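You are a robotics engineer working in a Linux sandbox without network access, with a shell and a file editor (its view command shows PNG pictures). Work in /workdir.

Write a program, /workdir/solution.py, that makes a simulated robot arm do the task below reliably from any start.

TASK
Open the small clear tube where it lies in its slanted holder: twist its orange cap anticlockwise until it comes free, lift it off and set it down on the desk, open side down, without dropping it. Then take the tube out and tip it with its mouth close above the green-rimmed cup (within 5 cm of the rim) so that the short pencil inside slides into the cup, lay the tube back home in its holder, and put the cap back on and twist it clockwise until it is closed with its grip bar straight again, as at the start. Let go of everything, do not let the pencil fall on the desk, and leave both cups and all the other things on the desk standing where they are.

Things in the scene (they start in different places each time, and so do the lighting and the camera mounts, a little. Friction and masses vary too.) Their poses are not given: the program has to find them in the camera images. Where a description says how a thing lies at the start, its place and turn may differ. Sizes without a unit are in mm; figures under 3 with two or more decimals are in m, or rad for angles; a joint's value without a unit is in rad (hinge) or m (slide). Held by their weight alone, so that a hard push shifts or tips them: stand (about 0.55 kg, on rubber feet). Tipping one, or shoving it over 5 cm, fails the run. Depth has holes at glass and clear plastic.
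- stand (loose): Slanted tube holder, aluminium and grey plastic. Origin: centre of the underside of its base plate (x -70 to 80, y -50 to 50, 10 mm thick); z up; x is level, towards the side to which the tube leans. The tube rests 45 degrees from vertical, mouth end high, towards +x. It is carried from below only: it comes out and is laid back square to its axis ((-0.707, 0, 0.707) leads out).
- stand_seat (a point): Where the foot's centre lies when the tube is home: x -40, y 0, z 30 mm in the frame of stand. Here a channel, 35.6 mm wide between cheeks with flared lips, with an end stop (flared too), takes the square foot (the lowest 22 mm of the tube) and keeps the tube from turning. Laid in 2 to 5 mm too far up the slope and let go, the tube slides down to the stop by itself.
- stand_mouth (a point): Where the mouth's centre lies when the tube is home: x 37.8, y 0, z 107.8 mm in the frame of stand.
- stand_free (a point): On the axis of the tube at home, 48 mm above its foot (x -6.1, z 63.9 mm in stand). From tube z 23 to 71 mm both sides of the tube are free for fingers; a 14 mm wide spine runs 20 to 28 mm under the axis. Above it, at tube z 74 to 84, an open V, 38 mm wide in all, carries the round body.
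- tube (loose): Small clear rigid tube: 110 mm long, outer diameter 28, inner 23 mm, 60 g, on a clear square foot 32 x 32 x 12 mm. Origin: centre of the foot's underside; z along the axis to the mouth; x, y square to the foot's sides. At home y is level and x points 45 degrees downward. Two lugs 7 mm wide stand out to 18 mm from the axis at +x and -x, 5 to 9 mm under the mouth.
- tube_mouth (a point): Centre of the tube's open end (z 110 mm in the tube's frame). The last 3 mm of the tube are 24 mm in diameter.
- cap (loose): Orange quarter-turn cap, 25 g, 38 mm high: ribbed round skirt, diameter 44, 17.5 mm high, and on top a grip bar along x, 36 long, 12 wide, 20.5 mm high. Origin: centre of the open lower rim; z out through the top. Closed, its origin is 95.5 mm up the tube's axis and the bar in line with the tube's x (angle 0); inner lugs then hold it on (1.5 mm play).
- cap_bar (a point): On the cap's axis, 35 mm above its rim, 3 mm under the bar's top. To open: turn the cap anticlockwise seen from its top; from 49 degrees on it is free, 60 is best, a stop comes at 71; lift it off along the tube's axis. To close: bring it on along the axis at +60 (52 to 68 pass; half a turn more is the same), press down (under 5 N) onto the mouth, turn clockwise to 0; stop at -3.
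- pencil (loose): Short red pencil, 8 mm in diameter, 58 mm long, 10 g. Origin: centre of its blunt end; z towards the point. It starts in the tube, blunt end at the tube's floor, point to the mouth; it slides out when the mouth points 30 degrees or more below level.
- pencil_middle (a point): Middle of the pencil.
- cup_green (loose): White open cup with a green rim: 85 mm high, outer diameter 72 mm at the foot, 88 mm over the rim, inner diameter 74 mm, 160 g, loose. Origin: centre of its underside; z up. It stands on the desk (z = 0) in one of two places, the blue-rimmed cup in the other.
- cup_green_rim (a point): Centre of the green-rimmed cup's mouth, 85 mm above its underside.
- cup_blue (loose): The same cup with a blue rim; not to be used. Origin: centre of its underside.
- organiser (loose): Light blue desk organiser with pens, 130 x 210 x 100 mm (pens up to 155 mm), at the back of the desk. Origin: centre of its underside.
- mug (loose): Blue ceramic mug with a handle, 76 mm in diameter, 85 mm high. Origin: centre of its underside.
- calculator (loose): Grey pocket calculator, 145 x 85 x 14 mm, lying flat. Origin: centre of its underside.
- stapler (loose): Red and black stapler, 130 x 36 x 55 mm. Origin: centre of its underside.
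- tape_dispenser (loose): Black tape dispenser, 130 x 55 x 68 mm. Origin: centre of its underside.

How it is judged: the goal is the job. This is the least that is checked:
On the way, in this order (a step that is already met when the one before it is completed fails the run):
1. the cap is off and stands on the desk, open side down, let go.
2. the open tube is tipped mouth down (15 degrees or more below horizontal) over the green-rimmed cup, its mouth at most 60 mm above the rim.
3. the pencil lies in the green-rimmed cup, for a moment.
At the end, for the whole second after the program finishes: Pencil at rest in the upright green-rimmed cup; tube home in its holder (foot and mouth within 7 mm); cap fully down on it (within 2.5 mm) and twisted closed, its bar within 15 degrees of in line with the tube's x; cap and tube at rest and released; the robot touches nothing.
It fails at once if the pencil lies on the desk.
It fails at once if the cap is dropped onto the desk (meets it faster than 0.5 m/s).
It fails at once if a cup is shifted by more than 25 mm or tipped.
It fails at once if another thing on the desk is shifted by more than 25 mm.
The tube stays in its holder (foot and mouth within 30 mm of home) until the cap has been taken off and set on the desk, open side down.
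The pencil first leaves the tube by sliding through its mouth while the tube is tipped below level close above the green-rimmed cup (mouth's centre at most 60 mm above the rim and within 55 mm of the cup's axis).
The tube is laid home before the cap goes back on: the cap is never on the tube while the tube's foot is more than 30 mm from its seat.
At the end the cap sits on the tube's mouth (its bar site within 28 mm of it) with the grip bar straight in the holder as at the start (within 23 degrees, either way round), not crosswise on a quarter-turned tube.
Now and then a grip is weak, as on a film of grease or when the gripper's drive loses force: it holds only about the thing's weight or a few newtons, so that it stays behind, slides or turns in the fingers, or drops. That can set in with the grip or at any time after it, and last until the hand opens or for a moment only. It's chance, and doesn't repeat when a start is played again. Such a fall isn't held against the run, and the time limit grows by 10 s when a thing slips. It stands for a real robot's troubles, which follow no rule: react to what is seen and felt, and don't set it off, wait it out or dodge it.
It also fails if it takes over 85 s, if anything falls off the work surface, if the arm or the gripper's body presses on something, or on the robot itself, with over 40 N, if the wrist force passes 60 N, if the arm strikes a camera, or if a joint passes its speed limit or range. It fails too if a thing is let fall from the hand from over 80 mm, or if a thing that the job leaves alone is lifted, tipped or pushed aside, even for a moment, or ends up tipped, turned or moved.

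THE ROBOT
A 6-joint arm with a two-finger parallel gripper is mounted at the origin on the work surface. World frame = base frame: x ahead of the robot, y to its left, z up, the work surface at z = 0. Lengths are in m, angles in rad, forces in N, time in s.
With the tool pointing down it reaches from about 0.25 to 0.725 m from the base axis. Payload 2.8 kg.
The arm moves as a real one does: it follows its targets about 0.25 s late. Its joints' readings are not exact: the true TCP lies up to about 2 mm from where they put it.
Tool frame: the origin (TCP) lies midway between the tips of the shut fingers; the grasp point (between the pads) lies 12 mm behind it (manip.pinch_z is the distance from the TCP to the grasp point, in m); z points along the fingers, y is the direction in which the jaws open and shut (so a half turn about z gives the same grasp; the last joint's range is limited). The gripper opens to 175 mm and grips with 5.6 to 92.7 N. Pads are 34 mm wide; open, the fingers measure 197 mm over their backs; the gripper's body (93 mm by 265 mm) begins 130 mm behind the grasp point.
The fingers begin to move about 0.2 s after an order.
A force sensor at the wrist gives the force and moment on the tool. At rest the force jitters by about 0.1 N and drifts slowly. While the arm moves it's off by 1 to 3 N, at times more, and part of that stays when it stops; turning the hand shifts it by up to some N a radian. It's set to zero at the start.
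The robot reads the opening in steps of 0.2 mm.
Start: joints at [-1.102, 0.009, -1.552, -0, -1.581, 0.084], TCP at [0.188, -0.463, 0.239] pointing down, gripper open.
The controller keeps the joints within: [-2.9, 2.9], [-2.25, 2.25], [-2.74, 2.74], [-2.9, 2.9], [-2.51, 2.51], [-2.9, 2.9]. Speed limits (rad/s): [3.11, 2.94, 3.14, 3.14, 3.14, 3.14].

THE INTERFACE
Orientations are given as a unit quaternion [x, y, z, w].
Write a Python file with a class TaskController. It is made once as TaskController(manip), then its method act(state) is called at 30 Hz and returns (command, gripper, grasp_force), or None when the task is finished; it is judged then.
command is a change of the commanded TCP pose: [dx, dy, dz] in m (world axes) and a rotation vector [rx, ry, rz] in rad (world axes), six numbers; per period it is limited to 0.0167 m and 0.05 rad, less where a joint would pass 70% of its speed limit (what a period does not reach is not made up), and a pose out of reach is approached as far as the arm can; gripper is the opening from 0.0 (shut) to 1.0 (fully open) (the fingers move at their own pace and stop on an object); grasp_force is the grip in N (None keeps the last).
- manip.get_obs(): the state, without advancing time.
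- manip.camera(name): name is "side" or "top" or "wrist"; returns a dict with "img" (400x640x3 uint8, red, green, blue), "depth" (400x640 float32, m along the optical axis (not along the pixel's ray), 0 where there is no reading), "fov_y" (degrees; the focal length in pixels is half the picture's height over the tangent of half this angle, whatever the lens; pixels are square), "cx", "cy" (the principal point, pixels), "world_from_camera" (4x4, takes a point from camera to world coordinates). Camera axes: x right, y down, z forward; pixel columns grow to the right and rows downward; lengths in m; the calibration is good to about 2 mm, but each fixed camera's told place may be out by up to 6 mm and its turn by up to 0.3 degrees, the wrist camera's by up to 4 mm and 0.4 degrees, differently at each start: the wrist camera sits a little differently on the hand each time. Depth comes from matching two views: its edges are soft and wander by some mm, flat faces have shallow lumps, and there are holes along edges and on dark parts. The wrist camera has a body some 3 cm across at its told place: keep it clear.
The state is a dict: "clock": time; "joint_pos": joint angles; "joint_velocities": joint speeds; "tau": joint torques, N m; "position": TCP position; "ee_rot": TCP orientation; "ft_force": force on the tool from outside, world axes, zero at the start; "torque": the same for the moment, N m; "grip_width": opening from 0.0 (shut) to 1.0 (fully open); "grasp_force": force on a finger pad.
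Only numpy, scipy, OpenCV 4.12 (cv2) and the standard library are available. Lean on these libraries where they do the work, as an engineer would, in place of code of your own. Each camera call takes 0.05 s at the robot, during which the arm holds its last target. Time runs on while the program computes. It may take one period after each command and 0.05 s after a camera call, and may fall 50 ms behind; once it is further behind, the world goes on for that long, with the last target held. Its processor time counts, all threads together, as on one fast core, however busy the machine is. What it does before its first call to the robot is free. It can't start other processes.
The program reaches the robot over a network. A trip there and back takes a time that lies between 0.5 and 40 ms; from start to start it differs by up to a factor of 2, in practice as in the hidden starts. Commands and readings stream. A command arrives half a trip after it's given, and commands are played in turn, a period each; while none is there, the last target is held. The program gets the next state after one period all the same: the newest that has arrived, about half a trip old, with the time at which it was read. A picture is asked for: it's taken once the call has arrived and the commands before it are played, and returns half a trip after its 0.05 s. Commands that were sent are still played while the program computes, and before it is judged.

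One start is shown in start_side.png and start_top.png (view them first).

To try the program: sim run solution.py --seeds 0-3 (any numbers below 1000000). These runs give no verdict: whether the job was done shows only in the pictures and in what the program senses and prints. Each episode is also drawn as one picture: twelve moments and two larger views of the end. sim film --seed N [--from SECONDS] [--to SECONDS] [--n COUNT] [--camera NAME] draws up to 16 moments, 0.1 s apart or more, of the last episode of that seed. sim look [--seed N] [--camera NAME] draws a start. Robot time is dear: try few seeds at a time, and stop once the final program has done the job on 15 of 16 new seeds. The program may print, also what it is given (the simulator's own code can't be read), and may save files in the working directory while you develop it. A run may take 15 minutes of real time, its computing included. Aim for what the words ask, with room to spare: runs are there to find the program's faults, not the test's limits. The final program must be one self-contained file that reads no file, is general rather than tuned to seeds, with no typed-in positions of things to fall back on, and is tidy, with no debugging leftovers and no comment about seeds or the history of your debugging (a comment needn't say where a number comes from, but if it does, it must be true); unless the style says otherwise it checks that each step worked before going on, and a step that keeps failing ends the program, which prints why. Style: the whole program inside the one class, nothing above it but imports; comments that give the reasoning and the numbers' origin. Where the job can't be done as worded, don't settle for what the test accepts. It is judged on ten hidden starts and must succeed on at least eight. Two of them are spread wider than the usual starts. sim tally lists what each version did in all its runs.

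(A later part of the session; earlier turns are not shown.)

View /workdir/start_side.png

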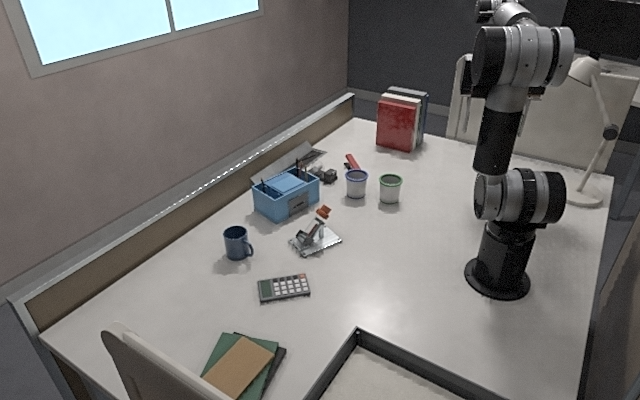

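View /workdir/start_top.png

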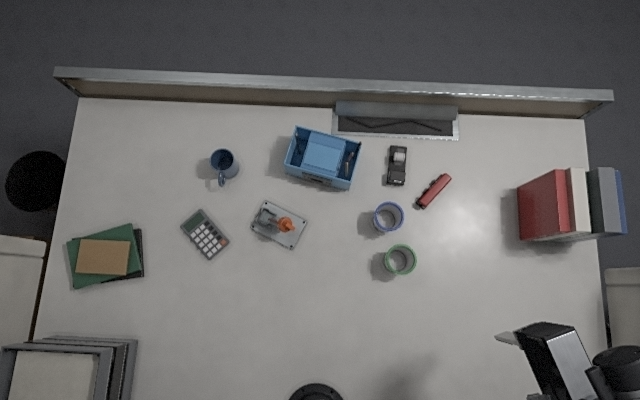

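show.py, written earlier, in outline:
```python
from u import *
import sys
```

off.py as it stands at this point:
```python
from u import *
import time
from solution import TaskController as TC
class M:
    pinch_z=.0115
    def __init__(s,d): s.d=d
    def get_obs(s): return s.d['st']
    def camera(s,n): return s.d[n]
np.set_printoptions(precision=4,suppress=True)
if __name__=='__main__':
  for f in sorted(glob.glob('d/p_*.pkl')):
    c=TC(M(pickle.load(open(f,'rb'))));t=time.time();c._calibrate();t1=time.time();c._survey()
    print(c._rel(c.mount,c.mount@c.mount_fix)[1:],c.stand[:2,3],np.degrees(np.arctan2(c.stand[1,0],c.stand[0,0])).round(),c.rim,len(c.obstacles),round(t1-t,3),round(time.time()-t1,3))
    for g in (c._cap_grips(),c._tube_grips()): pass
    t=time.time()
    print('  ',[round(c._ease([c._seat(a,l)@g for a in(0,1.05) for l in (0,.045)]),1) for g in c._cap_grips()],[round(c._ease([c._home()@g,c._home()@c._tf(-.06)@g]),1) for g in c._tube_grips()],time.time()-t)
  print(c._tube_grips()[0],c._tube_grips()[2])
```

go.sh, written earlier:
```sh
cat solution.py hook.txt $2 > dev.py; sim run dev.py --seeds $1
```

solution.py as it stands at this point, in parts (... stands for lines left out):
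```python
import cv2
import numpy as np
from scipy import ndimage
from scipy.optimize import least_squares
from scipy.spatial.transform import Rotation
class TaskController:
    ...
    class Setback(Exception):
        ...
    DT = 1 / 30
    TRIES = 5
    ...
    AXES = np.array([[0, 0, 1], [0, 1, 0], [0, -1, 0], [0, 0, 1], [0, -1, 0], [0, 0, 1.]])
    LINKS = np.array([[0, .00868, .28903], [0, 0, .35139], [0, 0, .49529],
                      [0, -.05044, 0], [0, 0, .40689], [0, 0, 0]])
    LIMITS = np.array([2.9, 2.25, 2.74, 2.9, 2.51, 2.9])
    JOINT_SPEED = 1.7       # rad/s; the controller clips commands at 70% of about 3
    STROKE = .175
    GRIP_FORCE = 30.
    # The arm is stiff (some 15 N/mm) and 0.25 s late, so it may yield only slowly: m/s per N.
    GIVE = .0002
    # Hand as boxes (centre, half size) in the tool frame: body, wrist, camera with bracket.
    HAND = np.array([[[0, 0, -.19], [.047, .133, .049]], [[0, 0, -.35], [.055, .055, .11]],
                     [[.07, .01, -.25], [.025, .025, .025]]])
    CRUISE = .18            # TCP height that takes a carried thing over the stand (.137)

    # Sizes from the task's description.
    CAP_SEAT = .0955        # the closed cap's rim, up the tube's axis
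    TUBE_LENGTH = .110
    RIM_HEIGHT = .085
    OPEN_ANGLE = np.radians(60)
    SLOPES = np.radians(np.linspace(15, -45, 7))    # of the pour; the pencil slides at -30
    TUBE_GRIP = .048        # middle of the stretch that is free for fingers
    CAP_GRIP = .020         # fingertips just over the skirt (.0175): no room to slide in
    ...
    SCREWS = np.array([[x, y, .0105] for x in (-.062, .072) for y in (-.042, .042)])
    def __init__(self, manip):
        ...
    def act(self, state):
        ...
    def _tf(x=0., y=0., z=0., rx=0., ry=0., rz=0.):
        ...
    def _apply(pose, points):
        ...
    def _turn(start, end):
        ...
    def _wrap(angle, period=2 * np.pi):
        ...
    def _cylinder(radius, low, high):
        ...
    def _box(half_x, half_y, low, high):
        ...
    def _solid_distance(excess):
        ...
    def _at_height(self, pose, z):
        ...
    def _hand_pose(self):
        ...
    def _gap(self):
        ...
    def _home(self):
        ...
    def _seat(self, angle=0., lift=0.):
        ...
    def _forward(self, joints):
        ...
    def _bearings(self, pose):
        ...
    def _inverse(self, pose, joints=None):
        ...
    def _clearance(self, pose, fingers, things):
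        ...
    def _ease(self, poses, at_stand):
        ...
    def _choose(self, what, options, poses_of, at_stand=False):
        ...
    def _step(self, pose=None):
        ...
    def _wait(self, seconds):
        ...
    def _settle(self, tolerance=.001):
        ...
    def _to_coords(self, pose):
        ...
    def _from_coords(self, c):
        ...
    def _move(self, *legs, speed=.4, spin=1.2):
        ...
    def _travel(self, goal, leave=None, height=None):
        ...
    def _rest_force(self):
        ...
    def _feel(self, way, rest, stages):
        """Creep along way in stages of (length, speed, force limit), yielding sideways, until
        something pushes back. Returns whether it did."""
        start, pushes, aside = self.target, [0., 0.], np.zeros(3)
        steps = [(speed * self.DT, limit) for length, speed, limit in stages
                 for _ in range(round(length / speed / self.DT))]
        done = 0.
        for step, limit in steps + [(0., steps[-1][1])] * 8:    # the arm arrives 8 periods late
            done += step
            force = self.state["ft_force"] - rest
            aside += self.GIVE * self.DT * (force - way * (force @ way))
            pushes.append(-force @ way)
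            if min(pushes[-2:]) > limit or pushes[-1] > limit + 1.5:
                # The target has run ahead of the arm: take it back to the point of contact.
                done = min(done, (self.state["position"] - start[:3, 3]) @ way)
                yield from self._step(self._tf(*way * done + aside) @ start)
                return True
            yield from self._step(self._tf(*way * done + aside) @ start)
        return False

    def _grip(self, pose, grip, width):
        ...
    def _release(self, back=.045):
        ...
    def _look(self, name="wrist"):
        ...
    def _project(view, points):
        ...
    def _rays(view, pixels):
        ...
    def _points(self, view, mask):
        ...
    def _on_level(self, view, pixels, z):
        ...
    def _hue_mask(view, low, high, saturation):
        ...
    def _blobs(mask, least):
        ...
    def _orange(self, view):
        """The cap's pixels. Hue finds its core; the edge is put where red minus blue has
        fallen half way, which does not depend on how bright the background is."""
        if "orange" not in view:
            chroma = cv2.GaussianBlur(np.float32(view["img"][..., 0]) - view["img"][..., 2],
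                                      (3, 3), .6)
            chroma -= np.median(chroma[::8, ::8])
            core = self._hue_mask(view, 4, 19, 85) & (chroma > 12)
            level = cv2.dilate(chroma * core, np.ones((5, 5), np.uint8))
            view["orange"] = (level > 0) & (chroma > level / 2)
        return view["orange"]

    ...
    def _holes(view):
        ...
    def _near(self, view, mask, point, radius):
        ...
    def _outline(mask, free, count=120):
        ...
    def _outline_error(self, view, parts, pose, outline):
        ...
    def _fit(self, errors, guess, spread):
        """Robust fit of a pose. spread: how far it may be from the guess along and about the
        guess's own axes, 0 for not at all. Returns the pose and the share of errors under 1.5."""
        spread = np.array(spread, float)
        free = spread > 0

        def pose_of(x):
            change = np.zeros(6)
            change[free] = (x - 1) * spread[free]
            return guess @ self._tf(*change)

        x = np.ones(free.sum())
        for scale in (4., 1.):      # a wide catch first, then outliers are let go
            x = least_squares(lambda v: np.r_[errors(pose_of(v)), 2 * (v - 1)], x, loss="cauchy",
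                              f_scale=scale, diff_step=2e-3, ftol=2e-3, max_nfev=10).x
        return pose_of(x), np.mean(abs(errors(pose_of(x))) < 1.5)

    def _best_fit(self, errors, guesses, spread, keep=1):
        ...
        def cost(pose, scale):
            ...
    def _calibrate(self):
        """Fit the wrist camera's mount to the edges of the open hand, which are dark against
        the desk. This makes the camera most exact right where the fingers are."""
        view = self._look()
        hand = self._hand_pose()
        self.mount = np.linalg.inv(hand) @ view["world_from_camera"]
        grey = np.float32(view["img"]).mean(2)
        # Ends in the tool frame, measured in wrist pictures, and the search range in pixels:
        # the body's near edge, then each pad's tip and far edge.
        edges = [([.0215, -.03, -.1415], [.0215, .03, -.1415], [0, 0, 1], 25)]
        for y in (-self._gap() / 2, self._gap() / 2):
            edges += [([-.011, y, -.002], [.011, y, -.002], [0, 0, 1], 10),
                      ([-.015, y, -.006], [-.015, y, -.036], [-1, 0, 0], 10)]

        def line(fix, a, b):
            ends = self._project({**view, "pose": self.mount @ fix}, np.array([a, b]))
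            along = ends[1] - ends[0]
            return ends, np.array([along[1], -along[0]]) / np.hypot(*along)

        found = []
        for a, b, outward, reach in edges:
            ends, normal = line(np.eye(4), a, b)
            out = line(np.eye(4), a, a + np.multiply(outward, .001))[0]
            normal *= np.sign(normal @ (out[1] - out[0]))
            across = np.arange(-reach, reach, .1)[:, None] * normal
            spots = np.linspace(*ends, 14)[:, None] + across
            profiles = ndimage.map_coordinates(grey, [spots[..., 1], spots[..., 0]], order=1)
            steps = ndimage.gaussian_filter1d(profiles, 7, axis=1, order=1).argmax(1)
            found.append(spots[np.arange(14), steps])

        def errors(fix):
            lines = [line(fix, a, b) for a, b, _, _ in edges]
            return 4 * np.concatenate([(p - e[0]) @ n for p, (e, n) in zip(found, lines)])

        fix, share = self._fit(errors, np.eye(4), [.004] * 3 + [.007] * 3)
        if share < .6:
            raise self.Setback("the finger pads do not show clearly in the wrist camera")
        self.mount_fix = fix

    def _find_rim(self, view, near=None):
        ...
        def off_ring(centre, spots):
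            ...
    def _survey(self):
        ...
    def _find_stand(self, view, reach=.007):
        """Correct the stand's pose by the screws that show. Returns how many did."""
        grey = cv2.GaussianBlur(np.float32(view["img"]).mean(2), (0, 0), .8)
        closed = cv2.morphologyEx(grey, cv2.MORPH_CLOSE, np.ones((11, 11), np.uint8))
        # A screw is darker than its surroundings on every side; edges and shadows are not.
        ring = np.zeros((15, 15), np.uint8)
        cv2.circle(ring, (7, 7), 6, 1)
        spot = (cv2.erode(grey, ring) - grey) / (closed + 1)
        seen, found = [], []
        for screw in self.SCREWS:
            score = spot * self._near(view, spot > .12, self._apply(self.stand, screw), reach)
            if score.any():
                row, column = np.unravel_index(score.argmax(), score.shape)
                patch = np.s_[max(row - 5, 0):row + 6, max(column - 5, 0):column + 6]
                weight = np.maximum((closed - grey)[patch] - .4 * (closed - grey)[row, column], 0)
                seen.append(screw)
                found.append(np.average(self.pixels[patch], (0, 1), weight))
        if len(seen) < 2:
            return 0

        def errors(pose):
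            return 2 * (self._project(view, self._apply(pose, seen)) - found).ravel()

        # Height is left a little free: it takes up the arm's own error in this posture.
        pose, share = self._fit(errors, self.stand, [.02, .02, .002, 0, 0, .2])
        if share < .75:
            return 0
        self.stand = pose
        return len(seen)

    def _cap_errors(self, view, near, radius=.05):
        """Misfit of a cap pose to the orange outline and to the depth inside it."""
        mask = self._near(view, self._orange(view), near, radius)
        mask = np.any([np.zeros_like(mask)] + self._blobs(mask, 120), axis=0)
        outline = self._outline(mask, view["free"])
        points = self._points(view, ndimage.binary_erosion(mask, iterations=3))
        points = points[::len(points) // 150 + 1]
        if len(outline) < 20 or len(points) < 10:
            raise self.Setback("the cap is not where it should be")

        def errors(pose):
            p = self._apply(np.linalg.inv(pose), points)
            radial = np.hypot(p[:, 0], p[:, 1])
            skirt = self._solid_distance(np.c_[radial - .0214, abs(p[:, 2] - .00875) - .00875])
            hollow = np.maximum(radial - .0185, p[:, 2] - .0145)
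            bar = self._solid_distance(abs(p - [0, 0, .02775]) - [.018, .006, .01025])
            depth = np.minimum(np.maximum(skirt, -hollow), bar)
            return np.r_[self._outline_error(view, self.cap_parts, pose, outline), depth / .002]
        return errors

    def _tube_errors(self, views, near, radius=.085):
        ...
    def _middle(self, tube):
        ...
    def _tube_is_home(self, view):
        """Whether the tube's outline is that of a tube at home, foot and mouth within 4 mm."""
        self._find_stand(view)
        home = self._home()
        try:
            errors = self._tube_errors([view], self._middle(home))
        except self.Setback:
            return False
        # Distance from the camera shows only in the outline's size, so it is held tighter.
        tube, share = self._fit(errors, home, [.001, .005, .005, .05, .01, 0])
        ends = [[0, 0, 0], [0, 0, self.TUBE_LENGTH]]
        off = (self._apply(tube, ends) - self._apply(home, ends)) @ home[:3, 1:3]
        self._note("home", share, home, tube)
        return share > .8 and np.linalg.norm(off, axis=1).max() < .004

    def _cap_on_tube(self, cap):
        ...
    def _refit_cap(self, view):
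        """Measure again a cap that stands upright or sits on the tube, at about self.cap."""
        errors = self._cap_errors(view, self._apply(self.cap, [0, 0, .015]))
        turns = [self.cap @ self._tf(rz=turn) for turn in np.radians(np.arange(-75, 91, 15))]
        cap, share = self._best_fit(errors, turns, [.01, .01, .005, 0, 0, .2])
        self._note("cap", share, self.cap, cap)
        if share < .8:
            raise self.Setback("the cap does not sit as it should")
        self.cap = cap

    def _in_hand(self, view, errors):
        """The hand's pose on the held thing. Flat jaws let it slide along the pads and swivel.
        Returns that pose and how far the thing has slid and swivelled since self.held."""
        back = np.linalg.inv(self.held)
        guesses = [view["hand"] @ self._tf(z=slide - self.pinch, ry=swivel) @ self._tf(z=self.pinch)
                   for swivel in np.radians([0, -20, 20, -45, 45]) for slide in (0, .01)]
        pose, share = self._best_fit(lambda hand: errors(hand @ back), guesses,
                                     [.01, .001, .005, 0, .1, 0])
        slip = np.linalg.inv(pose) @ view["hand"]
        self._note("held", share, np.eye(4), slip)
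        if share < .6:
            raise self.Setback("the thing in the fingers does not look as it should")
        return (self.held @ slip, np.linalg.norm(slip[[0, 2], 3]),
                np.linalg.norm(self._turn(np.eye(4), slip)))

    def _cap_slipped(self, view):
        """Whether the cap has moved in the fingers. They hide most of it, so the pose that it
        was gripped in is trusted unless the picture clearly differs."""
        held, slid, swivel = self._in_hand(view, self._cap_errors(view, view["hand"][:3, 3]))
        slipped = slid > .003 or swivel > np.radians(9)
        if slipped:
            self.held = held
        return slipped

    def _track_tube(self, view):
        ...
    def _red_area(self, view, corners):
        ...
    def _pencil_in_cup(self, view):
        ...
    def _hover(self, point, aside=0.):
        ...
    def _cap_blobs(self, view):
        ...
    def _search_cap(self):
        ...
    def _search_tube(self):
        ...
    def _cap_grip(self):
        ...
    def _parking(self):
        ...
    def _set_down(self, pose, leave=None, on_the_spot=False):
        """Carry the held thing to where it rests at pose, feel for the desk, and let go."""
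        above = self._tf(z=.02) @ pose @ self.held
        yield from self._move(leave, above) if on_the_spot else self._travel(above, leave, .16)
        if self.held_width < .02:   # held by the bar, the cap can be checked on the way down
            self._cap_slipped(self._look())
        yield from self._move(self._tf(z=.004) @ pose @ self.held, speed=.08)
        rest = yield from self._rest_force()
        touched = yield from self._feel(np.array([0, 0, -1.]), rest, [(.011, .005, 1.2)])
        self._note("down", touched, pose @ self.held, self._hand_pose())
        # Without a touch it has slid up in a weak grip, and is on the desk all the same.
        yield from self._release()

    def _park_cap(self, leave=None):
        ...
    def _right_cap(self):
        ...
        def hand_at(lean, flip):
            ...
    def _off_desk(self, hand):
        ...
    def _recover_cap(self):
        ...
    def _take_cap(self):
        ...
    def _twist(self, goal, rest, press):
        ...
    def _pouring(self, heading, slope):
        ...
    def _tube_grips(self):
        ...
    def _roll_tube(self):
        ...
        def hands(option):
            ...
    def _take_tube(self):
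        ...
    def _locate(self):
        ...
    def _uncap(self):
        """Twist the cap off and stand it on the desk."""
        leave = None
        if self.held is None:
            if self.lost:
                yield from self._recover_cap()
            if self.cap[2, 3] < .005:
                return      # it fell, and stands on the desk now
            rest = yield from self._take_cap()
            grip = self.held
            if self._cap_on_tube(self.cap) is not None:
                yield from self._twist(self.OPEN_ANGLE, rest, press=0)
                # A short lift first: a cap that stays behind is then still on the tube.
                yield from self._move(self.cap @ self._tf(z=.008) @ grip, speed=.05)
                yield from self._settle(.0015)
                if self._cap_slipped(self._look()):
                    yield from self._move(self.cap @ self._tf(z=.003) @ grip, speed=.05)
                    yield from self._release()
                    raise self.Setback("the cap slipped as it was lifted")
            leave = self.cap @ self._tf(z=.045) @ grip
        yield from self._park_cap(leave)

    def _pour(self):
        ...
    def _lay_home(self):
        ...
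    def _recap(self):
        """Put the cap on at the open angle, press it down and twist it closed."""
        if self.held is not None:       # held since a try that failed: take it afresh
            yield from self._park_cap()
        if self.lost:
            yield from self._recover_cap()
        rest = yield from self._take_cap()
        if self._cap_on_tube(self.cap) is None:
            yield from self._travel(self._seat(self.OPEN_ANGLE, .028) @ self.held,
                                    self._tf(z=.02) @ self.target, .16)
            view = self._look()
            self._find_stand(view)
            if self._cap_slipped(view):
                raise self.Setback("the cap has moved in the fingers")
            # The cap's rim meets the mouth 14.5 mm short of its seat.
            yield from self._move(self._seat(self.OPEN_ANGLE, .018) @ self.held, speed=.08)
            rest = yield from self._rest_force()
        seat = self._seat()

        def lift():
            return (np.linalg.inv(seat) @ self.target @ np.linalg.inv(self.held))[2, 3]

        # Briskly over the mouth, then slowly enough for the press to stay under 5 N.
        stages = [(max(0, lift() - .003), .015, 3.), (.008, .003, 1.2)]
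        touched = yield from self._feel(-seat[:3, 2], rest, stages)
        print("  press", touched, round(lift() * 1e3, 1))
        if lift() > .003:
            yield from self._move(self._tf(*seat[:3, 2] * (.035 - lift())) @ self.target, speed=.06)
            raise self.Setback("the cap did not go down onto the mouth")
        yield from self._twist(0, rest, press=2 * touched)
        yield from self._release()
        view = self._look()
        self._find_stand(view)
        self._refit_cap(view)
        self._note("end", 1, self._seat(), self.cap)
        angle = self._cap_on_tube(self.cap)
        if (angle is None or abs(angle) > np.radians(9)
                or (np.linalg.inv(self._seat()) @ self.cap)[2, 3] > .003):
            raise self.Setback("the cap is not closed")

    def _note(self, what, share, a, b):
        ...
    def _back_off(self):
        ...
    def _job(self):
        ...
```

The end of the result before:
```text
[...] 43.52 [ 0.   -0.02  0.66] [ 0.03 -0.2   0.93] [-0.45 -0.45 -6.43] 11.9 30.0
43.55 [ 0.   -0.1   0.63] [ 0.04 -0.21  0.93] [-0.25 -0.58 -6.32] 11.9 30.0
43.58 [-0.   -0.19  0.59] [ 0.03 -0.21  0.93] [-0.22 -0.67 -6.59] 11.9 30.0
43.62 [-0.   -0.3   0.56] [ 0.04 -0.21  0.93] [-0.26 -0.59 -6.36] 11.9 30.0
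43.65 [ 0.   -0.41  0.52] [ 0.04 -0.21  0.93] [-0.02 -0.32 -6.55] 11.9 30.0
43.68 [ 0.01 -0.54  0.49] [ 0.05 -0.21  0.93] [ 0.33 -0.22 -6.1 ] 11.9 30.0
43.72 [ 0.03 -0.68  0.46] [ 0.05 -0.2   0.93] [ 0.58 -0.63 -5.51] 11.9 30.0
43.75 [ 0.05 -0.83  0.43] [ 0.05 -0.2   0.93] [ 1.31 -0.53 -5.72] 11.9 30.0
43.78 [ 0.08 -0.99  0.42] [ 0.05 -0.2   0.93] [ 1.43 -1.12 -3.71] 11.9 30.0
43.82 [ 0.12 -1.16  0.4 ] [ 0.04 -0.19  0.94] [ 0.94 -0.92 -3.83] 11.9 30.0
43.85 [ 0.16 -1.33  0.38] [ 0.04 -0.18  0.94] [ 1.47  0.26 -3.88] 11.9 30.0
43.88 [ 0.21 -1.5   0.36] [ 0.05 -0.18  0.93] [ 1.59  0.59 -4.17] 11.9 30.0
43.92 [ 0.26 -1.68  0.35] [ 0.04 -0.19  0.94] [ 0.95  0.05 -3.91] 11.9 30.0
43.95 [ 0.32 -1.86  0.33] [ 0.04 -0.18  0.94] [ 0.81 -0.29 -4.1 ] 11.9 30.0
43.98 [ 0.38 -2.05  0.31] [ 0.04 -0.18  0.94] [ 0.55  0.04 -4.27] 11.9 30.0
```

```bash
cd /workdir; cat > ed.py <<'E'
s=open('solution.py').read()
def rep(a,b):
    global s
    assert s.count(a)==1,(s.count(a),a)
    s=s.replace(a,b)
def between(a,b,new):
    global s
    i=s.index(a); j=s.index(b,i) if b else len(s)
    s=s[:i]+new+s[j:]
def save(): open('solution.py','w').write(s)
E
python3 - <<'E'
exec(open('ed.py').read())
rep("(some 15 N/mm)","(some 40 N/mm)")
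rep("GIVE = .0002","GIVE = .00015")
rep('''back to the point of contact.
                done = min(done, (self.state["position"] - start[:3, 3]) @ way)''','''back to just short of the touch.
                done = min(done, (self.state["position"] - start[:3, 3]) @ way) - .0003''')
rep("self._tf(z=.004) @ pose @ self.held, speed=.08","self._tf(z=.003) @ pose @ self.held, speed=.08")
rep("[(.011, .005, 1.2)]","[(.009, .004, 1.2)]")
rep("stages = [(max(0, lift() - .003), .015, 3.), (.008, .003, 1.2)]","""stages = [(max(0, lift() - .004), .011, 3.), (min(.002, max(0, lift() - .002)), .004, 1.2),
                  (.003, .0015, 1.), (.004, .004, 1.2)]""")
rep("press=2 * touched","press=float(touched)")
rep('''                yield from self._twist(self.OPEN_ANGLE''','''                # Halfway up its 1.5 mm of play the cap turns without rubbing.
                yield from self._step(self._tf(*.0006 * self.cap[:3, 2]) @ self.target)
                yield from self._twist(self.OPEN_ANGLE''')
save()
E
cat > stop.txt <<'E'
    def _park_cap(s,leave=None):
        s.job=iter(()); yield np.zeros(6)
E
sh go.sh 1 stop.txt
cat > t3.py <<'E'
from show import *
from off import *
ims=[]
for f in sorted(glob.glob('d/r_*'))[1:]:
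  log,views,at=pickle.load(open(f,'rb'))
  c=TC(M({'st':log[0][0]}));c.__dict__.update(at)
  for t,n,v,st in views:
    if n=='wrist' and 8<t<11 :
        v.pop('orange',None);sl=np.s_[165:275,265:345];z=lambda a:cv2.resize(a,None,fx=5,fy=5,interpolation=0)
        im=z(v['img'][sl][...,::-1].copy());h=cv2.cvtColor(cv2.GaussianBlur(v['img'],(3,3),.6),cv2.COLOR_RGB2HSV)
        cv2.drawContours(im,cv2.findContours(z(np.uint8(c._orange(v)[sl])),cv2.RETR_LIST,1)[0],-1,(0,255,0),1)
        ch=np.float32(v['img'][...,0])-v['img'][...,2]
        m=(h[sl][...,1]>55)&(ch[sl]>10);print(np.percentile((h[sl][m].astype(int)+[90,0,0])%[180,999,999]-[90,0,0],[5,25,50,95],axis=0).T.tolist(),np.median(ch))
        ims.append(np.vstack([im,z(cv2.applyColorMap(np.uint8(np.clip(ch[sl]*3,0,255)),cv2.COLORMAP_TURBO))]))
cv2.imwrite('a.png',np.hstack(ims))
E
python3 t3.py
```

View /workdir/a.png

```text
seed 1: ran (20.53 s, 0.17 s of it while the program computed)
  peaks (forces smoothed over 0.04 s; joint_speed as a share of its limit): {'wrist_N': 13.3, 'joint_speed': 0.41}
  printed:
    id 17992167671627
      4.6 cap 0.99 [ 0.6  0.1 -0.9] [ 0.  -0.   0.2]
      9.1 held 0.81 [3.1 3.6 0.1] [ 0.   0.1 -0. ]
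    10.8 s, opening the tube: the cap slipped as it was lifted
      11.1 search 0.73 [433.5 206.2 106.7] [-30.2  45.6 126.2]
      12.8 search 0.99 [425.2 219.4  95.7] [42.1 29.4  4.4]
      14.6 cap 0.83 [ 0.9 -1.9  1.2] [ 0.   0.  34.8]
      19.1 held 0.84 [-0.9  2.4  0.2] [ 0.  -3.1  0. ]
seed 1 drawn, picture: /workdir/pics/film_15_1.png
1 run
[[8.0, 9.0, 9.0, 13.0], [62.0, 96.0, 123.0, 173.0], [31.0, 44.0, 67.0, 119.0]] 7.0
[[7.0, 7.0, 8.0, 11.0], [62.0, 81.0, 98.0, 116.0], [76.80000000000001, 109.0, 141.0, 172.0]] 8.0
[[8.0, 9.0, 9.0, 12.0], [57.0, 63.0, 70.0, 86.0], [47.0, 80.0, 89.0, 128.0]] 7.0
```

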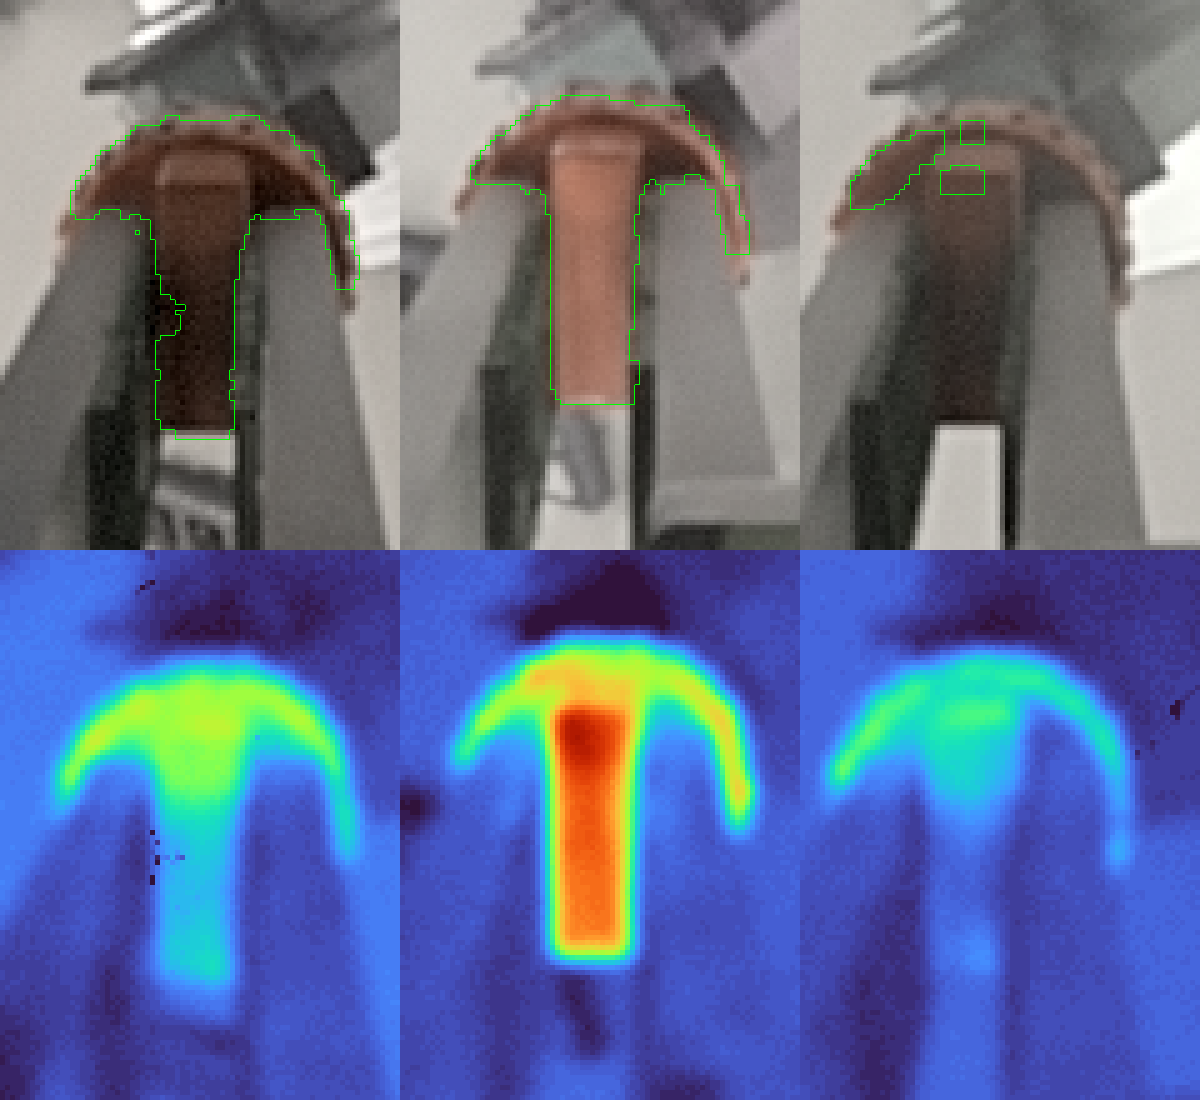

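```bash
cd /workdir; python3 - <<'E'
exec(open('ed.py').read())
rep("self._hue_mask(view, 4, 19, 85) & (chroma > 12)","self._hue_mask(view, 4, 19, 40) & (chroma > 12)")
between("        x = np.ones(free.sum())","        return pose_of(x), np","""        def residuals(x, scale):    # Cauchy loss on the errors only: the spread stays firm
            error = errors(pose_of(x))
            return np.r_[np.sign(error) * scale * np.sqrt(np.log1p((error / scale) ** 2)),
                         2 * (x - 1)]

        x = np.ones(free.sum())     # counted from 1, since the solver's steps are relative
        for scale in (4., 1.):      # a wide catch first, then outliers are let go
            x = least_squares(residuals, x, args=(scale,), diff_step=2e-3, ftol=2e-3, max_nfev=10).x
""")
rep("[.01, .001, .005, 0, .1, 0])","[.015, .0007, .008, 0, .2, 0])")
rep('''        if share < .6:
            raise self.Setback("the thing in''','''        if share < .75:
            raise self.Setback("the thing in''')
rep('''        held, slid, swivel = self._in_hand(view, self._cap_errors(view, view["hand"][:3, 3]))
''','''        try:
            held, slid, swivel = self._in_hand(view, self._cap_errors(view, view["hand"][:3, 3]))
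        except self.Setback:
            return False    # too dark to tell; the jaws' gap says that it is still there
''')
rep("[.001, .005, .005, .05, .01, 0]","[.0005, .008, .008, .1, .01, 0]")
save()
E
cat > t4.py <<'E'
from show import *
from off import *
log,views,at=load('671627')
c=TC(M({'st':log[0][0]}));c.__dict__.update(at)
for t,n,v,st in views:
    v.pop('orange',None);c.state=st
    if n!='wrist' or t<4: continue
    if st['grip_width']<.1:
        c.held=c._cap_grip();c._cap_slipped(v)
    else:
        c.cap=c._seat(0 if t<5 else 1.05);c._refit_cap(v)
E
python3 t3.py; python3 t4.py; python3 show.py 671627 4 21; python3 t3.py >/dev/null
```

View /workdir/a.png

View /workdir/b.png

```text
[[8.0, 9.0, 9.0, 13.0], [62.0, 96.0, 123.0, 173.0], [31.0, 44.0, 67.0, 119.0]] 7.0
[[7.0, 7.0, 8.0, 11.0], [62.0, 81.0, 98.0, 116.0], [76.80000000000001, 109.0, 141.0, 172.0]] 8.0
[[8.0, 9.0, 9.0, 12.0], [57.0, 63.0, 70.0, 86.0], [47.0, 80.0, 89.0, 128.0]] 7.0
  4.6 cap 0.99 [ 1.1  0.3 -1.1] [ 0.   0.  -1.2]
  9.1 held 0.84 [-1.1  0.2 -0.1] [0.  0.3 0. ]
  11.1 cap 0.96 [ 0.8 -1.7  0.2] [-0.  -0.   0.2]
  12.8 cap 0.88 [ 1.9 -3.4  0.5] [-0.  0.  0.]
  14.6 cap 0.87 [ 0.9 -1.3  0.3] [-0.  -0.   0.2]
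  19.1 held 0.77 [-3.5  0.2  2. ] [-0.  -8.5  0. ]
```

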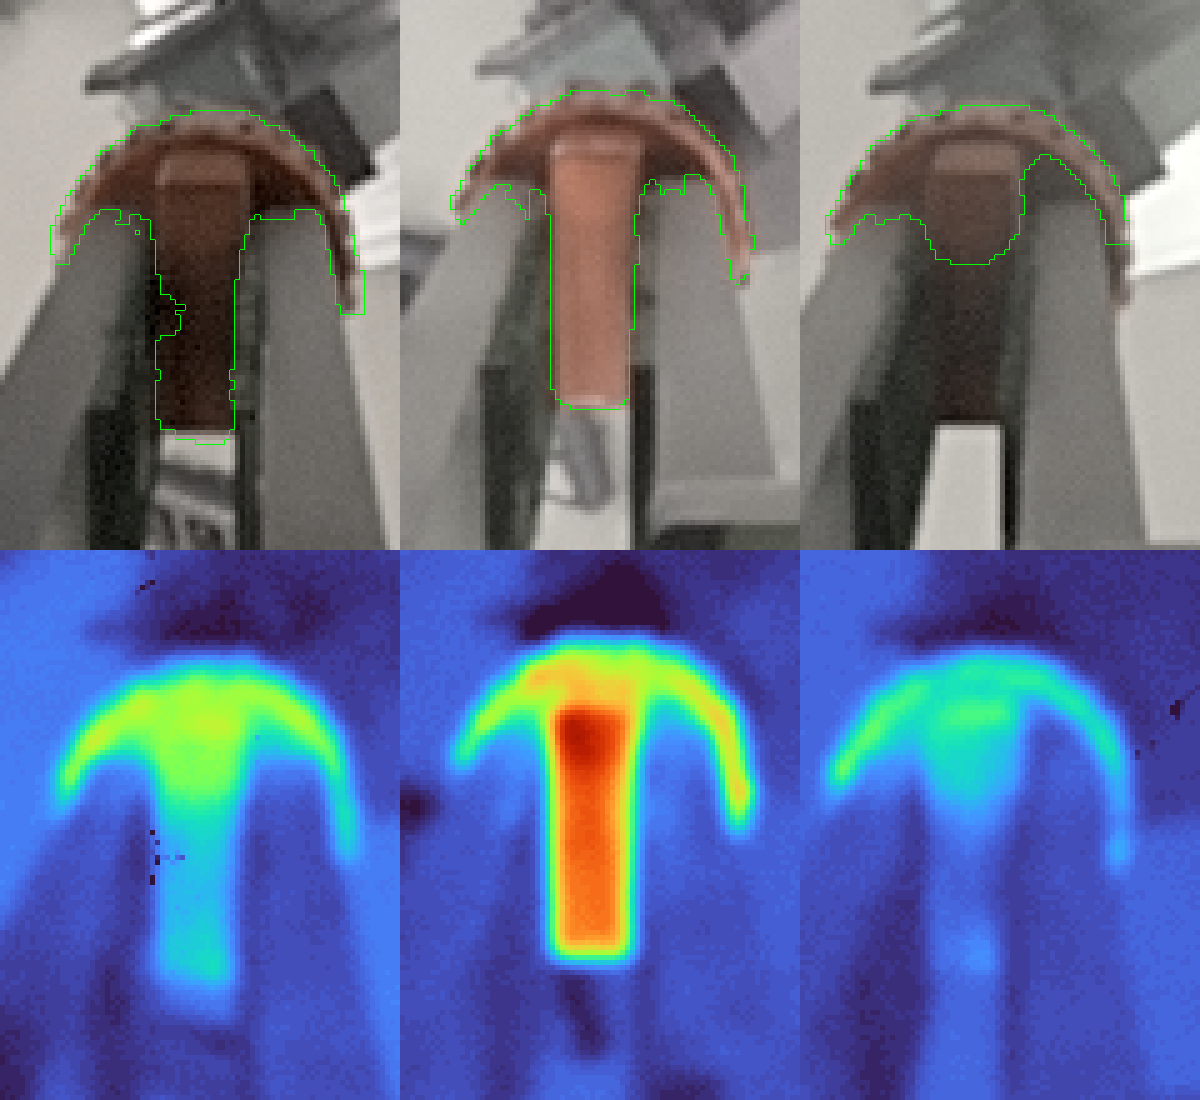

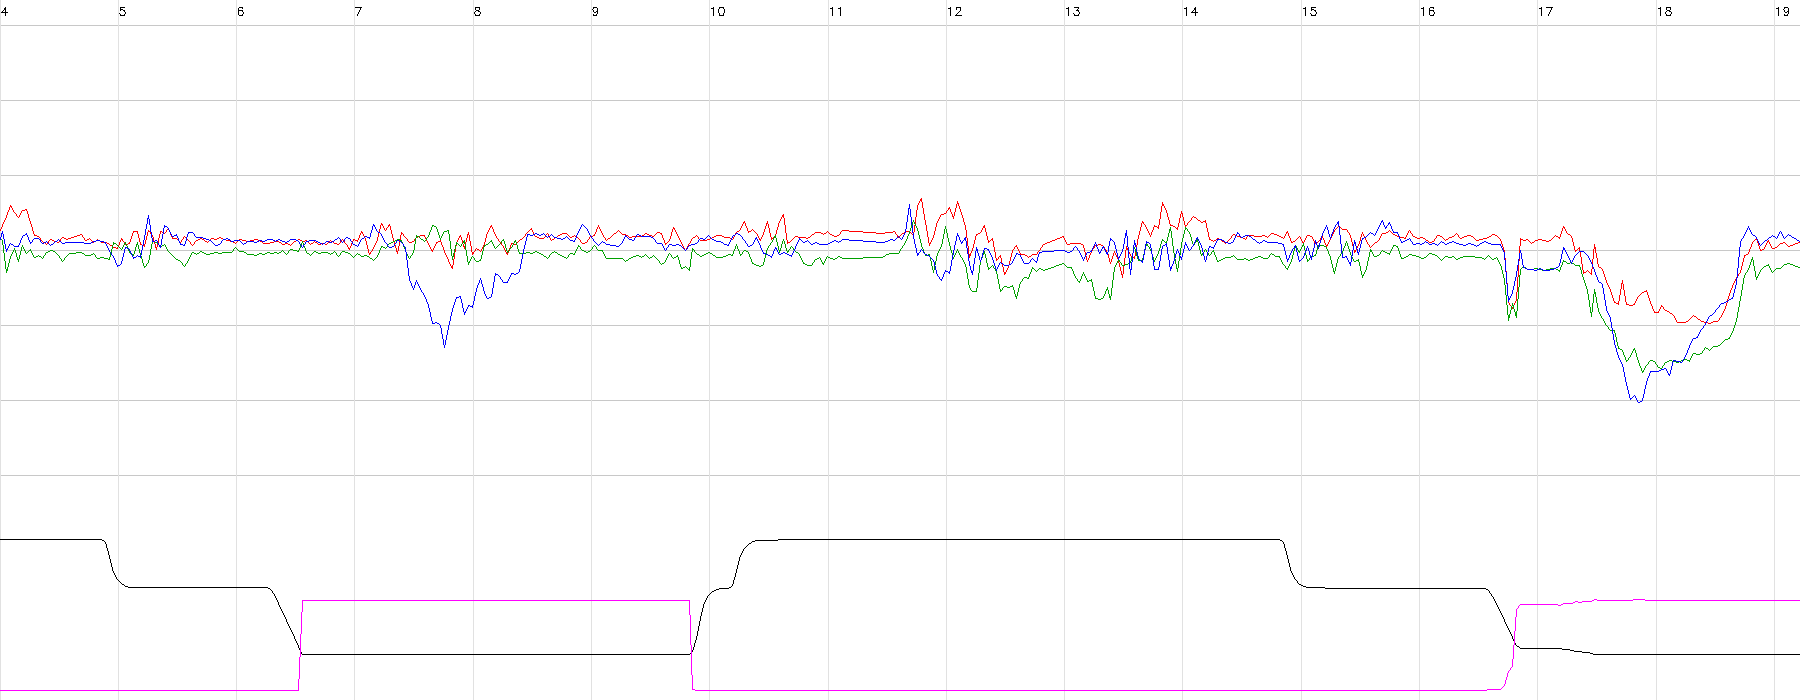

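```bash
cd /workdir; python3 - <<'E'
exec(open('ed.py').read())
rep('''        outline = self._outline(mask, view["free"])
''','''        # Deep shade makes false edges, between the jaws above all: only the outermost count.
        rim = mask
        if mask.any():
            hull = cv2.convexHull(cv2.findNonZero(np.uint8(mask)))
            rim = cv2.polylines(np.zeros(mask.shape, np.uint8), [hull], True, 1, 4)
        open_view = cv2.morphologyEx(view["free"], cv2.MORPH_OPEN, np.ones((1, 27), np.uint8))
        outline = self._outline(mask, open_view)
        outline = outline[rim[tuple(np.int32(outline).T[::-1])] > 0]
''')
between("        rim = mask\n","        open_view =",'''        hull = cv2.convexHull(cv2.findNonZero(np.uint8(mask)))
        rim = cv2.polylines(np.zeros(mask.shape, np.uint8), [hull], True, 1, 4)
''')
rep('''        mask = self._near(view, self._orange(view), near, radius)
        mask = np.any([np.zeros_like(mask)] + self._blobs(mask, 120), axis=0)
''','''        blobs = self._blobs(self._near(view, self._orange(view), near, radius), 120)
        if not blobs:
            raise self.Setback("the cap is not where it should be")
        mask = blobs[0]
''')
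rep('''len(points) < 10:
            raise self.Setback("the cap is not where it should be")''','''len(points) < 10:
            raise self.Setback("too little of the cap shows")''')
rep('''# Halfway up its 1.5 mm of play the cap turns without rubbing.''','''# Lifted within its 1.5 mm of play, the cap turns without bearing on the mouth.''')
rep("*.0006 * self.cap","*.0012 * self.cap")
rep("np.radians(np.arange(-75, 91, 15))","np.radians(np.arange(-80, 91, 10))")
rep("[.01, .01, .005, 0, 0, .2])","[.01, .01, .005, 0, 0, .4])")
save()
E
sed -i 's/else 1.05/else 0.7/' t4.py; python3 t4.py; sh go.sh 5-12 | grep -v drawn
```

```text
  4.6 cap 0.99 [ 1.1  0.3 -1.1] [ 0.  0. -0.]
  9.1 held 0.96 [-1.1  0.1 -0.2] [0.  0.1 0. ]
  11.1 cap 0.96 [ 1.3 -1.3  0.2] [-0.   0.  20.1]
  12.8 cap 0.95 [ 3.  -2.6  0.5] [-0. -0. 21.]
  14.6 cap 0.97 [ 1.5 -1.1  0.4] [-0.   0.  20.5]
  19.1 held 0.85 [-4.1 -0.   3.9] [-0.  -9.9  0. ]
seed 5: ran (54.38 s, 0.2 s of it while the program computed)
  peaks (forces smoothed over 0.04 s; joint_speed as a share of its limit): {'wrist_N': 10.2, 'joint_speed': 0.56}
  printed:
    id 17992169226630
      4.8 cap 1.00 [ 1.  -0.8 -2.6] [-0.  -0.  -0.7]
      9.6 held 0.96 [-0.1 -0.2 -0.2] [0.  0.6 0. ]
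      12.3 held 0.92 [-0.4 -0.3 -0.1] [0.  0.8 0. ]
      15.0 down 1.00 [0.  0.  1.6] [-0.  0.  0.]
      16.2 cap 1.00 [ 0.1  0.1 -2. ] [0.  0.  2.7]
      18.6 home 0.98 [ 0.1 -0.3 -0.2] [0.3 0.2 0. ]
      21.6 held 0.95 [ 0.8 -0.6  1.9] [ 0.   2.2 -0. ]
      26.1 held 0.96 [ 0.5 -0.   0.9] [ 0.   1.2 -0. ]
      29.8 held 0.97 [-0.7 -0.  -0.4] [ 0.  -1.7  0. ]
      cup red 36
      tube red 0
      34.1 held 0.97 [-0.   0.  -0.5] [-0.  -0.2  0. ]
      36.3 laid 1.00 [ 3.4  0.  -2.6] [-0.  0. -0.]
      37.6 home 0.97 [-0.   0.6 -0.5] [0.8 0.  0. ]
      cup red 239
      40.1 cap 1.00 [-0.1  0.2 -0.1] [ 0.   0.  -1.1]
      44.6 held 0.94 [-0.3 -0.2 -0.3] [ 0.   0.5 -0. ]
      press True -1.0
      53.0 cap 1.00 [ 1.8 -0.7 -1.4] [-0.  -0.   0.9]
      53.0 end 1.00 [ 0.8 -0.2 -1.7] [-0.1  0.   1. ]
    Done.
seed 6: ran (52.09 s, 0.17 s of it while the program computed)
  peaks (forces smoothed over 0.04 s; joint_speed as a share of its limit): {'wrist_N': 7.25, 'joint_speed': 0.56}
  printed:
    id 17992169225068
      4.9 cap 1.00 [ 2.1 -0.9  0.5] [-0.   0.  -1.9]
      9.6 held 0.95 [-0.5 -0.4  0.1] [ 0.  2. -0.]
      12.2 held 0.93 [-0.9 -0.3  0.2] [ 0.   2.2 -0. ]
      14.5 down 1.00 [ 0.1 -0.   0.1] [-0.  0.  0.]
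      15.7 cap 0.99 [ 0.3  0.2 -0.5] [ 0.   0.  -1.1]
      19.5 home 1.00 [0.1 0.4 1.3] [-0.1  0.1 -0. ]
      22.4 held 0.99 [ 0.9 -0.  -5.6] [-0.  -0.1 -0. ]
      24.7 held 1.00 [-0.   0.  -0.6] [-0. -0.  0.]
      28.4 held 1.00 [ 0.1  0.  -0.1] [ 0.  -0.2 -0. ]
      cup red 0
      tube red 0
      30.5 held 1.00 [ 0.  0. -0.] [-0.  -0.1 -0. ]
      33.7 laid 0.00 [-5.1  0.1  2.1] [-0.  0.  0.]
      35.0 home 0.99 [0.1 0.7 0.5] [ 0.1  0.1 -0. ]
      cup red 0
      38.8 cap 1.00 [-0.1  0.   0.1] [ 0.   0.  -0.1]
      43.2 held 0.97 [-0.3 -0.2 -0.1] [0.  1.5 0. ]
      press True 0.8
      50.7 cap 1.00 [ 2.1  0.3 -0.9] [-0.   0.  -0.5]
      50.7 end 1.00 [ 2.1 -0.4  0.5] [-0.2 -0.  -0.3]
    Done, but the pencil was only seen to have left the tube, not seen in the cup.
seed 7: ran (50.8 s, 0.23 s of it while the program computed)
  peaks (forces smoothed over 0.04 s; joint_speed as a share of its limit): {'wrist_N': 8.49, 'joint_speed': 0.56}
  printed:
    id 17992169228662
      4.9 cap 1.00 [ 1.8  0.1 -0.4] [-0.  0. -0.]
      9.6 held 0.96 [-0.7 -0.1  0. ] [-0.   2.1  0. ]
      12.1 held 0.94 [-0.4 -0.3 -0. ] [0. 2. 0.]
      14.5 down 1.00 [ 0.1 -0.   0.4] [-0.  0. -0.]
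      15.7 cap 0.99 [ 0.2  0.1 -0.8] [0.  0.  0.5]
      18.2 home 1.00 [ 0.2 -0.   0.5] [-0.   0.3  0. ]
      21.0 held 0.93 [ 0.3  0.1 -2.4] [-0.   1.9 -0. ]
      24.0 held 0.93 [-0.  0.  0.] [-0.  -0.1  0. ]
      27.7 held 0.92 [-0.  -0.1  0.2] [ 0.   0.1 -0. ]
      cup red 140
      tube red 0
      30.6 held 0.88 [-0.  -0.   0.3] [-0. -0. -0.]
      33.2 laid 1.00 [3.3 0.1 0.7] [-0.  0.  0.]
      34.5 home 1.00 [ 0.2 -0.2  0.4] [-0.3  0.3 -0. ]
      cup red 156
      37.1 cap 1.00 [ 0.   0.1 -0.1] [ 0.   0.  -2.5]
      41.5 held 0.94 [-0.   0.  -0.3] [ 0.   0.6 -0. ]
      press True 0.1
      49.4 cap 0.99 [ 1.6  0.1 -0.5] [ 0.  -0.  -1.5]
      49.4 end 1.00 [1.7 0.8 0.3] [ 0.1  0.  -1.6]
    Done.
seed 8: ran (47.86 s, 0.24 s of it while the program computed)
  peaks (forces smoothed over 0.04 s; joint_speed as a share of its limit): {'wrist_N': 9.79, 'joint_speed': 0.54}
  printed:
    id 17992169230401
      4.4 cap 1.00 [ 1.7 -0.2  0.4] [0.  0.  1.2]
      8.9 held 0.94 [ 0.  -0.3  0.1] [-0.   1.6  0. ]
      11.4 held 0.94 [ 0.  -0.3 -0.4] [ 0.   0.5 -0. ]
      13.7 down 1.00 [0.1 0.  0. ] [-0.  0.  0.]
      14.9 cap 1.00 [ 0.3  0.1 -0.4] [0.  0.  0.7]
      17.4 home 0.99 [ 0.2 -0.4  0.2] [-0.1  0.2  0. ]
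      20.3 held 0.98 [-0.  -0.4 -0. ] [ 0.  -0.3  0. ]
      22.6 held 0.92 [-0.1 -0.  -0.3] [ 0.  -0.8 -0. ]
      26.3 held 0.97 [ 0.   0.  -0.2] [ 0.   0.2 -0. ]
      cup red 69
      tube red 0
      28.4 held 0.93 [-0.  -0.   0.2] [ 0.  -0.3 -0. ]
      30.9 laid 1.00 [ 3.3  0.4 -0.2] [-0.  0.  0.]
      32.2 home 0.99 [ 0.2 -0.   0.5] [0.2 0.2 0. ]
      cup red 180
      34.6 cap 1.00 [ 0.1 -0.  -0.1] [ 0.   0.  -0.2]
      38.9 held 0.96 [ 0.4 -0.2 -0.3] [ 0.   0.8 -0. ]
      press True 0.8
      46.3 cap 1.00 [ 2.  -0.5 -0.4] [0.  0.  1.7]
      46.3 end 1.00 [ 1.9 -0.4  0.7] [-0.1  0.   1.8]
    Done.
seed 9: ran (51.64 s)
  peaks (forces smoothed over 0.04 s; joint_speed as a share of its limit): {'wrist_N': 9.67, 'joint_speed': 0.54}
  printed:
    id 17992171135232
      4.4 cap 1.00 [ 1.8 -0.6  0.3] [ 0.  -0.   1.1]
      9.1 held 0.95 [-0.1 -0.3 -0.8] [ 0.   0.2 -0. ]
      11.6 held 0.92 [-0.2 -0.3 -0.4] [ 0.   0.6 -0. ]
      13.9 down 1.00 [ 0.1  0.  -0.2] [-0.  0. -0.]
      15.1 cap 1.00 [-0.1  0.  -0.3] [ 0.   0.  -0.7]
      18.8 home 1.00 [0.  1.4 1.3] [0.6 0.  0. ]
      21.8 held 1.00 [ 1.  -0.2 -4.7] [-0.   1.4  0. ]
      24.1 held 1.00 [ 0.  -0.  -0.3] [-0.  -0.1  0. ]
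      27.8 held 1.00 [ 0.1  0.1 -0.6] [-0.   0.1  0. ]
      cup red 0
      tube red 0
      29.9 held 1.00 [ 0.   0.  -0.2] [-0.  -0.1 -0. ]
      33.1 laid 0.00 [-5.2 -0.   2. ] [-0.  0.  0.]
      34.4 home 1.00 [0.2 0.5 0.5] [ 0.2  0.1 -0. ]
      cup red 0
      38.2 cap 1.00 [-0.1  0.  -0.1] [0.  0.  0.5]
      42.5 held 0.97 [-0.4  0.  -0.4] [ 0.  -0.9  0. ]
      press True 0.5
      50.3 cap 0.99 [ 2.  -0.6 -0.8] [-0.   0.  -2.3]
      50.3 end 1.00 [ 1.7 -0.6  0. ] [-0.2 -0.  -2.1]
    Done, but the pencil was only seen to have left the tube, not seen in the cup.
seed 10: ran (49.28 s)
  peaks (forces smoothed over 0.04 s; joint_speed as a share of its limit): {'wrist_N': 14.53, 'joint_speed': 0.56}
  printed:
    id 17992171171377
      4.6 cap 1.00 [ 2.2 -0.9  0.2] [-0.   0.  -0.1]
      9.2 held 0.94 [-0.3 -0.3 -0. ] [0.  1.4 0. ]
      11.8 held 0.94 [-0.1 -0.2 -0.1] [0.  0.6 0. ]
      14.1 down 1.00 [ 0.1 -0.   0. ] [-0.  0.  0.]
      15.3 cap 1.00 [ 0.   0.1 -0.4] [0.  0.  0.7]
      17.4 home 1.00 [0.1 0.  1. ] [ 0.3  0.  -0. ]
      20.3 held 1.00 [-0.6 -0.2 -2.5] [-0.   0.7 -0. ]
      23.0 held 0.96 [-1.1 -0.   0.5] [ 0.  -0.1  0. ]
      27.4 held 1.00 [-0.6  0.  -1.4] [ 0.  -0.6  0. ]
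      cup red 484
      tube red 0
      29.6 held 1.00 [0.8 0.  0.6] [ 0.   0.5 -0. ]
      32.5 laid 1.00 [ 4.  -0.3  0.5] [ 0. -0.  0.]
      33.9 home 0.99 [ 0.2 -0.8  1.2] [-0.4 -0.  -0. ]
      cup red 41
      35.9 cap 1.00 [-0.1 -0.  -0.1] [ 0.   0.  -0.1]
      40.2 held 0.94 [ 0.1 -0.4 -0.3] [0.  0.1 0. ]
      press True 0.5
      47.9 cap 1.00 [ 2.2 -0.2 -0.8] [ 0.  -0.  -1.8]
      47.9 end 1.00 [2.1 0.  0.4] [ 0.   0.  -1.8]
    Done.
seed 11: ran (50.88 s)
  peaks (forces smoothed over 0.04 s; joint_speed as a share of its limit): {'wrist_N': 9.75, 'joint_speed': 0.56}
  printed:
    id 17992171232728
      4.6 cap 1.00 [ 2.  -0.5 -0.7] [-0.  -0.   0.3]
      9.2 held 0.95 [ 0.  -0.3 -0.4] [ 0.   0.7 -0. ]
      11.8 held 0.92 [-0.2 -0.4 -0.4] [-0.   0.3 -0. ]
      14.4 down 1.00 [0.1 0.  1.4] [-0.  0. -0.]
      15.6 cap 0.98 [-0.1  0.1 -2. ] [ 0.   0.  -0.5]
      18.0 home 1.00 [0.2 0.2 0.8] [ 0.5  0.3 -0. ]
      20.9 held 0.87 [-0.4 -0.4  0.3] [0.  0.4 0. ]
      23.9 held 0.87 [-0.  -0.  -0.2] [-0.  -0.1 -0. ]
      27.7 held 0.99 [ 0.   0.1 -1.3] [-0.  -0.9 -0. ]
      cup red 51
      tube red 0
      30.6 held 0.98 [ 0.  -0.  -0.2] [0.  0.1 0. ]
      33.2 laid 1.00 [3.3 0.2 0.7] [-0.  0.  0.]
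      34.6 home 0.98 [0.2 0.5 0.6] [0.5 0.2 0. ]
      cup red 0
      37.0 cap 0.99 [-0.1  0.2  0. ] [0.  0.  1.2]
      41.3 held 0.94 [ 0.1 -0.3 -0.4] [-0.  -0.7  0. ]
      press True -0.3
      49.5 cap 1.00 [ 1.5  0.5 -1.1] [-0.   0.   0.7]
      49.5 end 1.00 [ 1.7 -0.  -1. ] [-0.1  0.   0.8]
    Done, but the pencil was only seen to have left the tube, not seen in the cup.
seed 12: ran (49.74 s)
  peaks (forces smoothed over 0.04 s; joint_speed as a share of its limit): {'wrist_N': 8.78, 'joint_speed': 0.56}
  printed:
    id 17992171242699
      4.7 cap 0.98 [ 2.2 -0.7  0.7] [-0.  -0.  -4.1]
      9.5 held 0.92 [-0.  -0.2 -0.2] [-0.   1.7 -0. ]
      12.1 held 0.94 [-0.6 -0.3 -0.3] [-0.   1.6  0. ]
      14.2 down 1.00 [ 0.1  0.  -0.7] [-0.  0. -0.]
      15.4 cap 1.00 [ 0.2 -0.   0.2] [0.  0.  0.2]
      17.9 home 0.96 [ 0.1 -0.1  0.6] [ 0.2  0.2 -0. ]
      20.7 held 0.97 [-0.2 -0.7  0. ] [-0.   1.2 -0. ]
      23.1 held 0.96 [-0.  -0.1  1.4] [ 0.   0.8 -0. ]
      26.8 held 0.98 [ 0.1  0.2 -0.8] [-0.   0.1 -0. ]
      cup red 166
      tube red 0
      29.0 held 0.98 [ 0.  0. -0.] [-0.  0.  0.]
      31.2 laid 1.00 [ 3.5 -0.  -2. ] [0. 0. 0.]
      32.6 home 0.96 [0.  0.3 0.4] [0.4 0.  0. ]
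      cup red 331
      35.3 cap 1.00 [0.2 0.1 0. ] [ 0.   0.  -0.3]
      39.6 held 0.90 [ 0.4 -0.2 -0.9] [ 0.  -0.1  0. ]
      press True -2.6
      48.4 cap 0.97 [ 2.6 -0.5  2.6] [ 0.   0.  -3.9]
      48.4 end 1.00 [ 2.  -0.4  0.8] [-0.  -0.  -3.9]
    Done.
8 run
```

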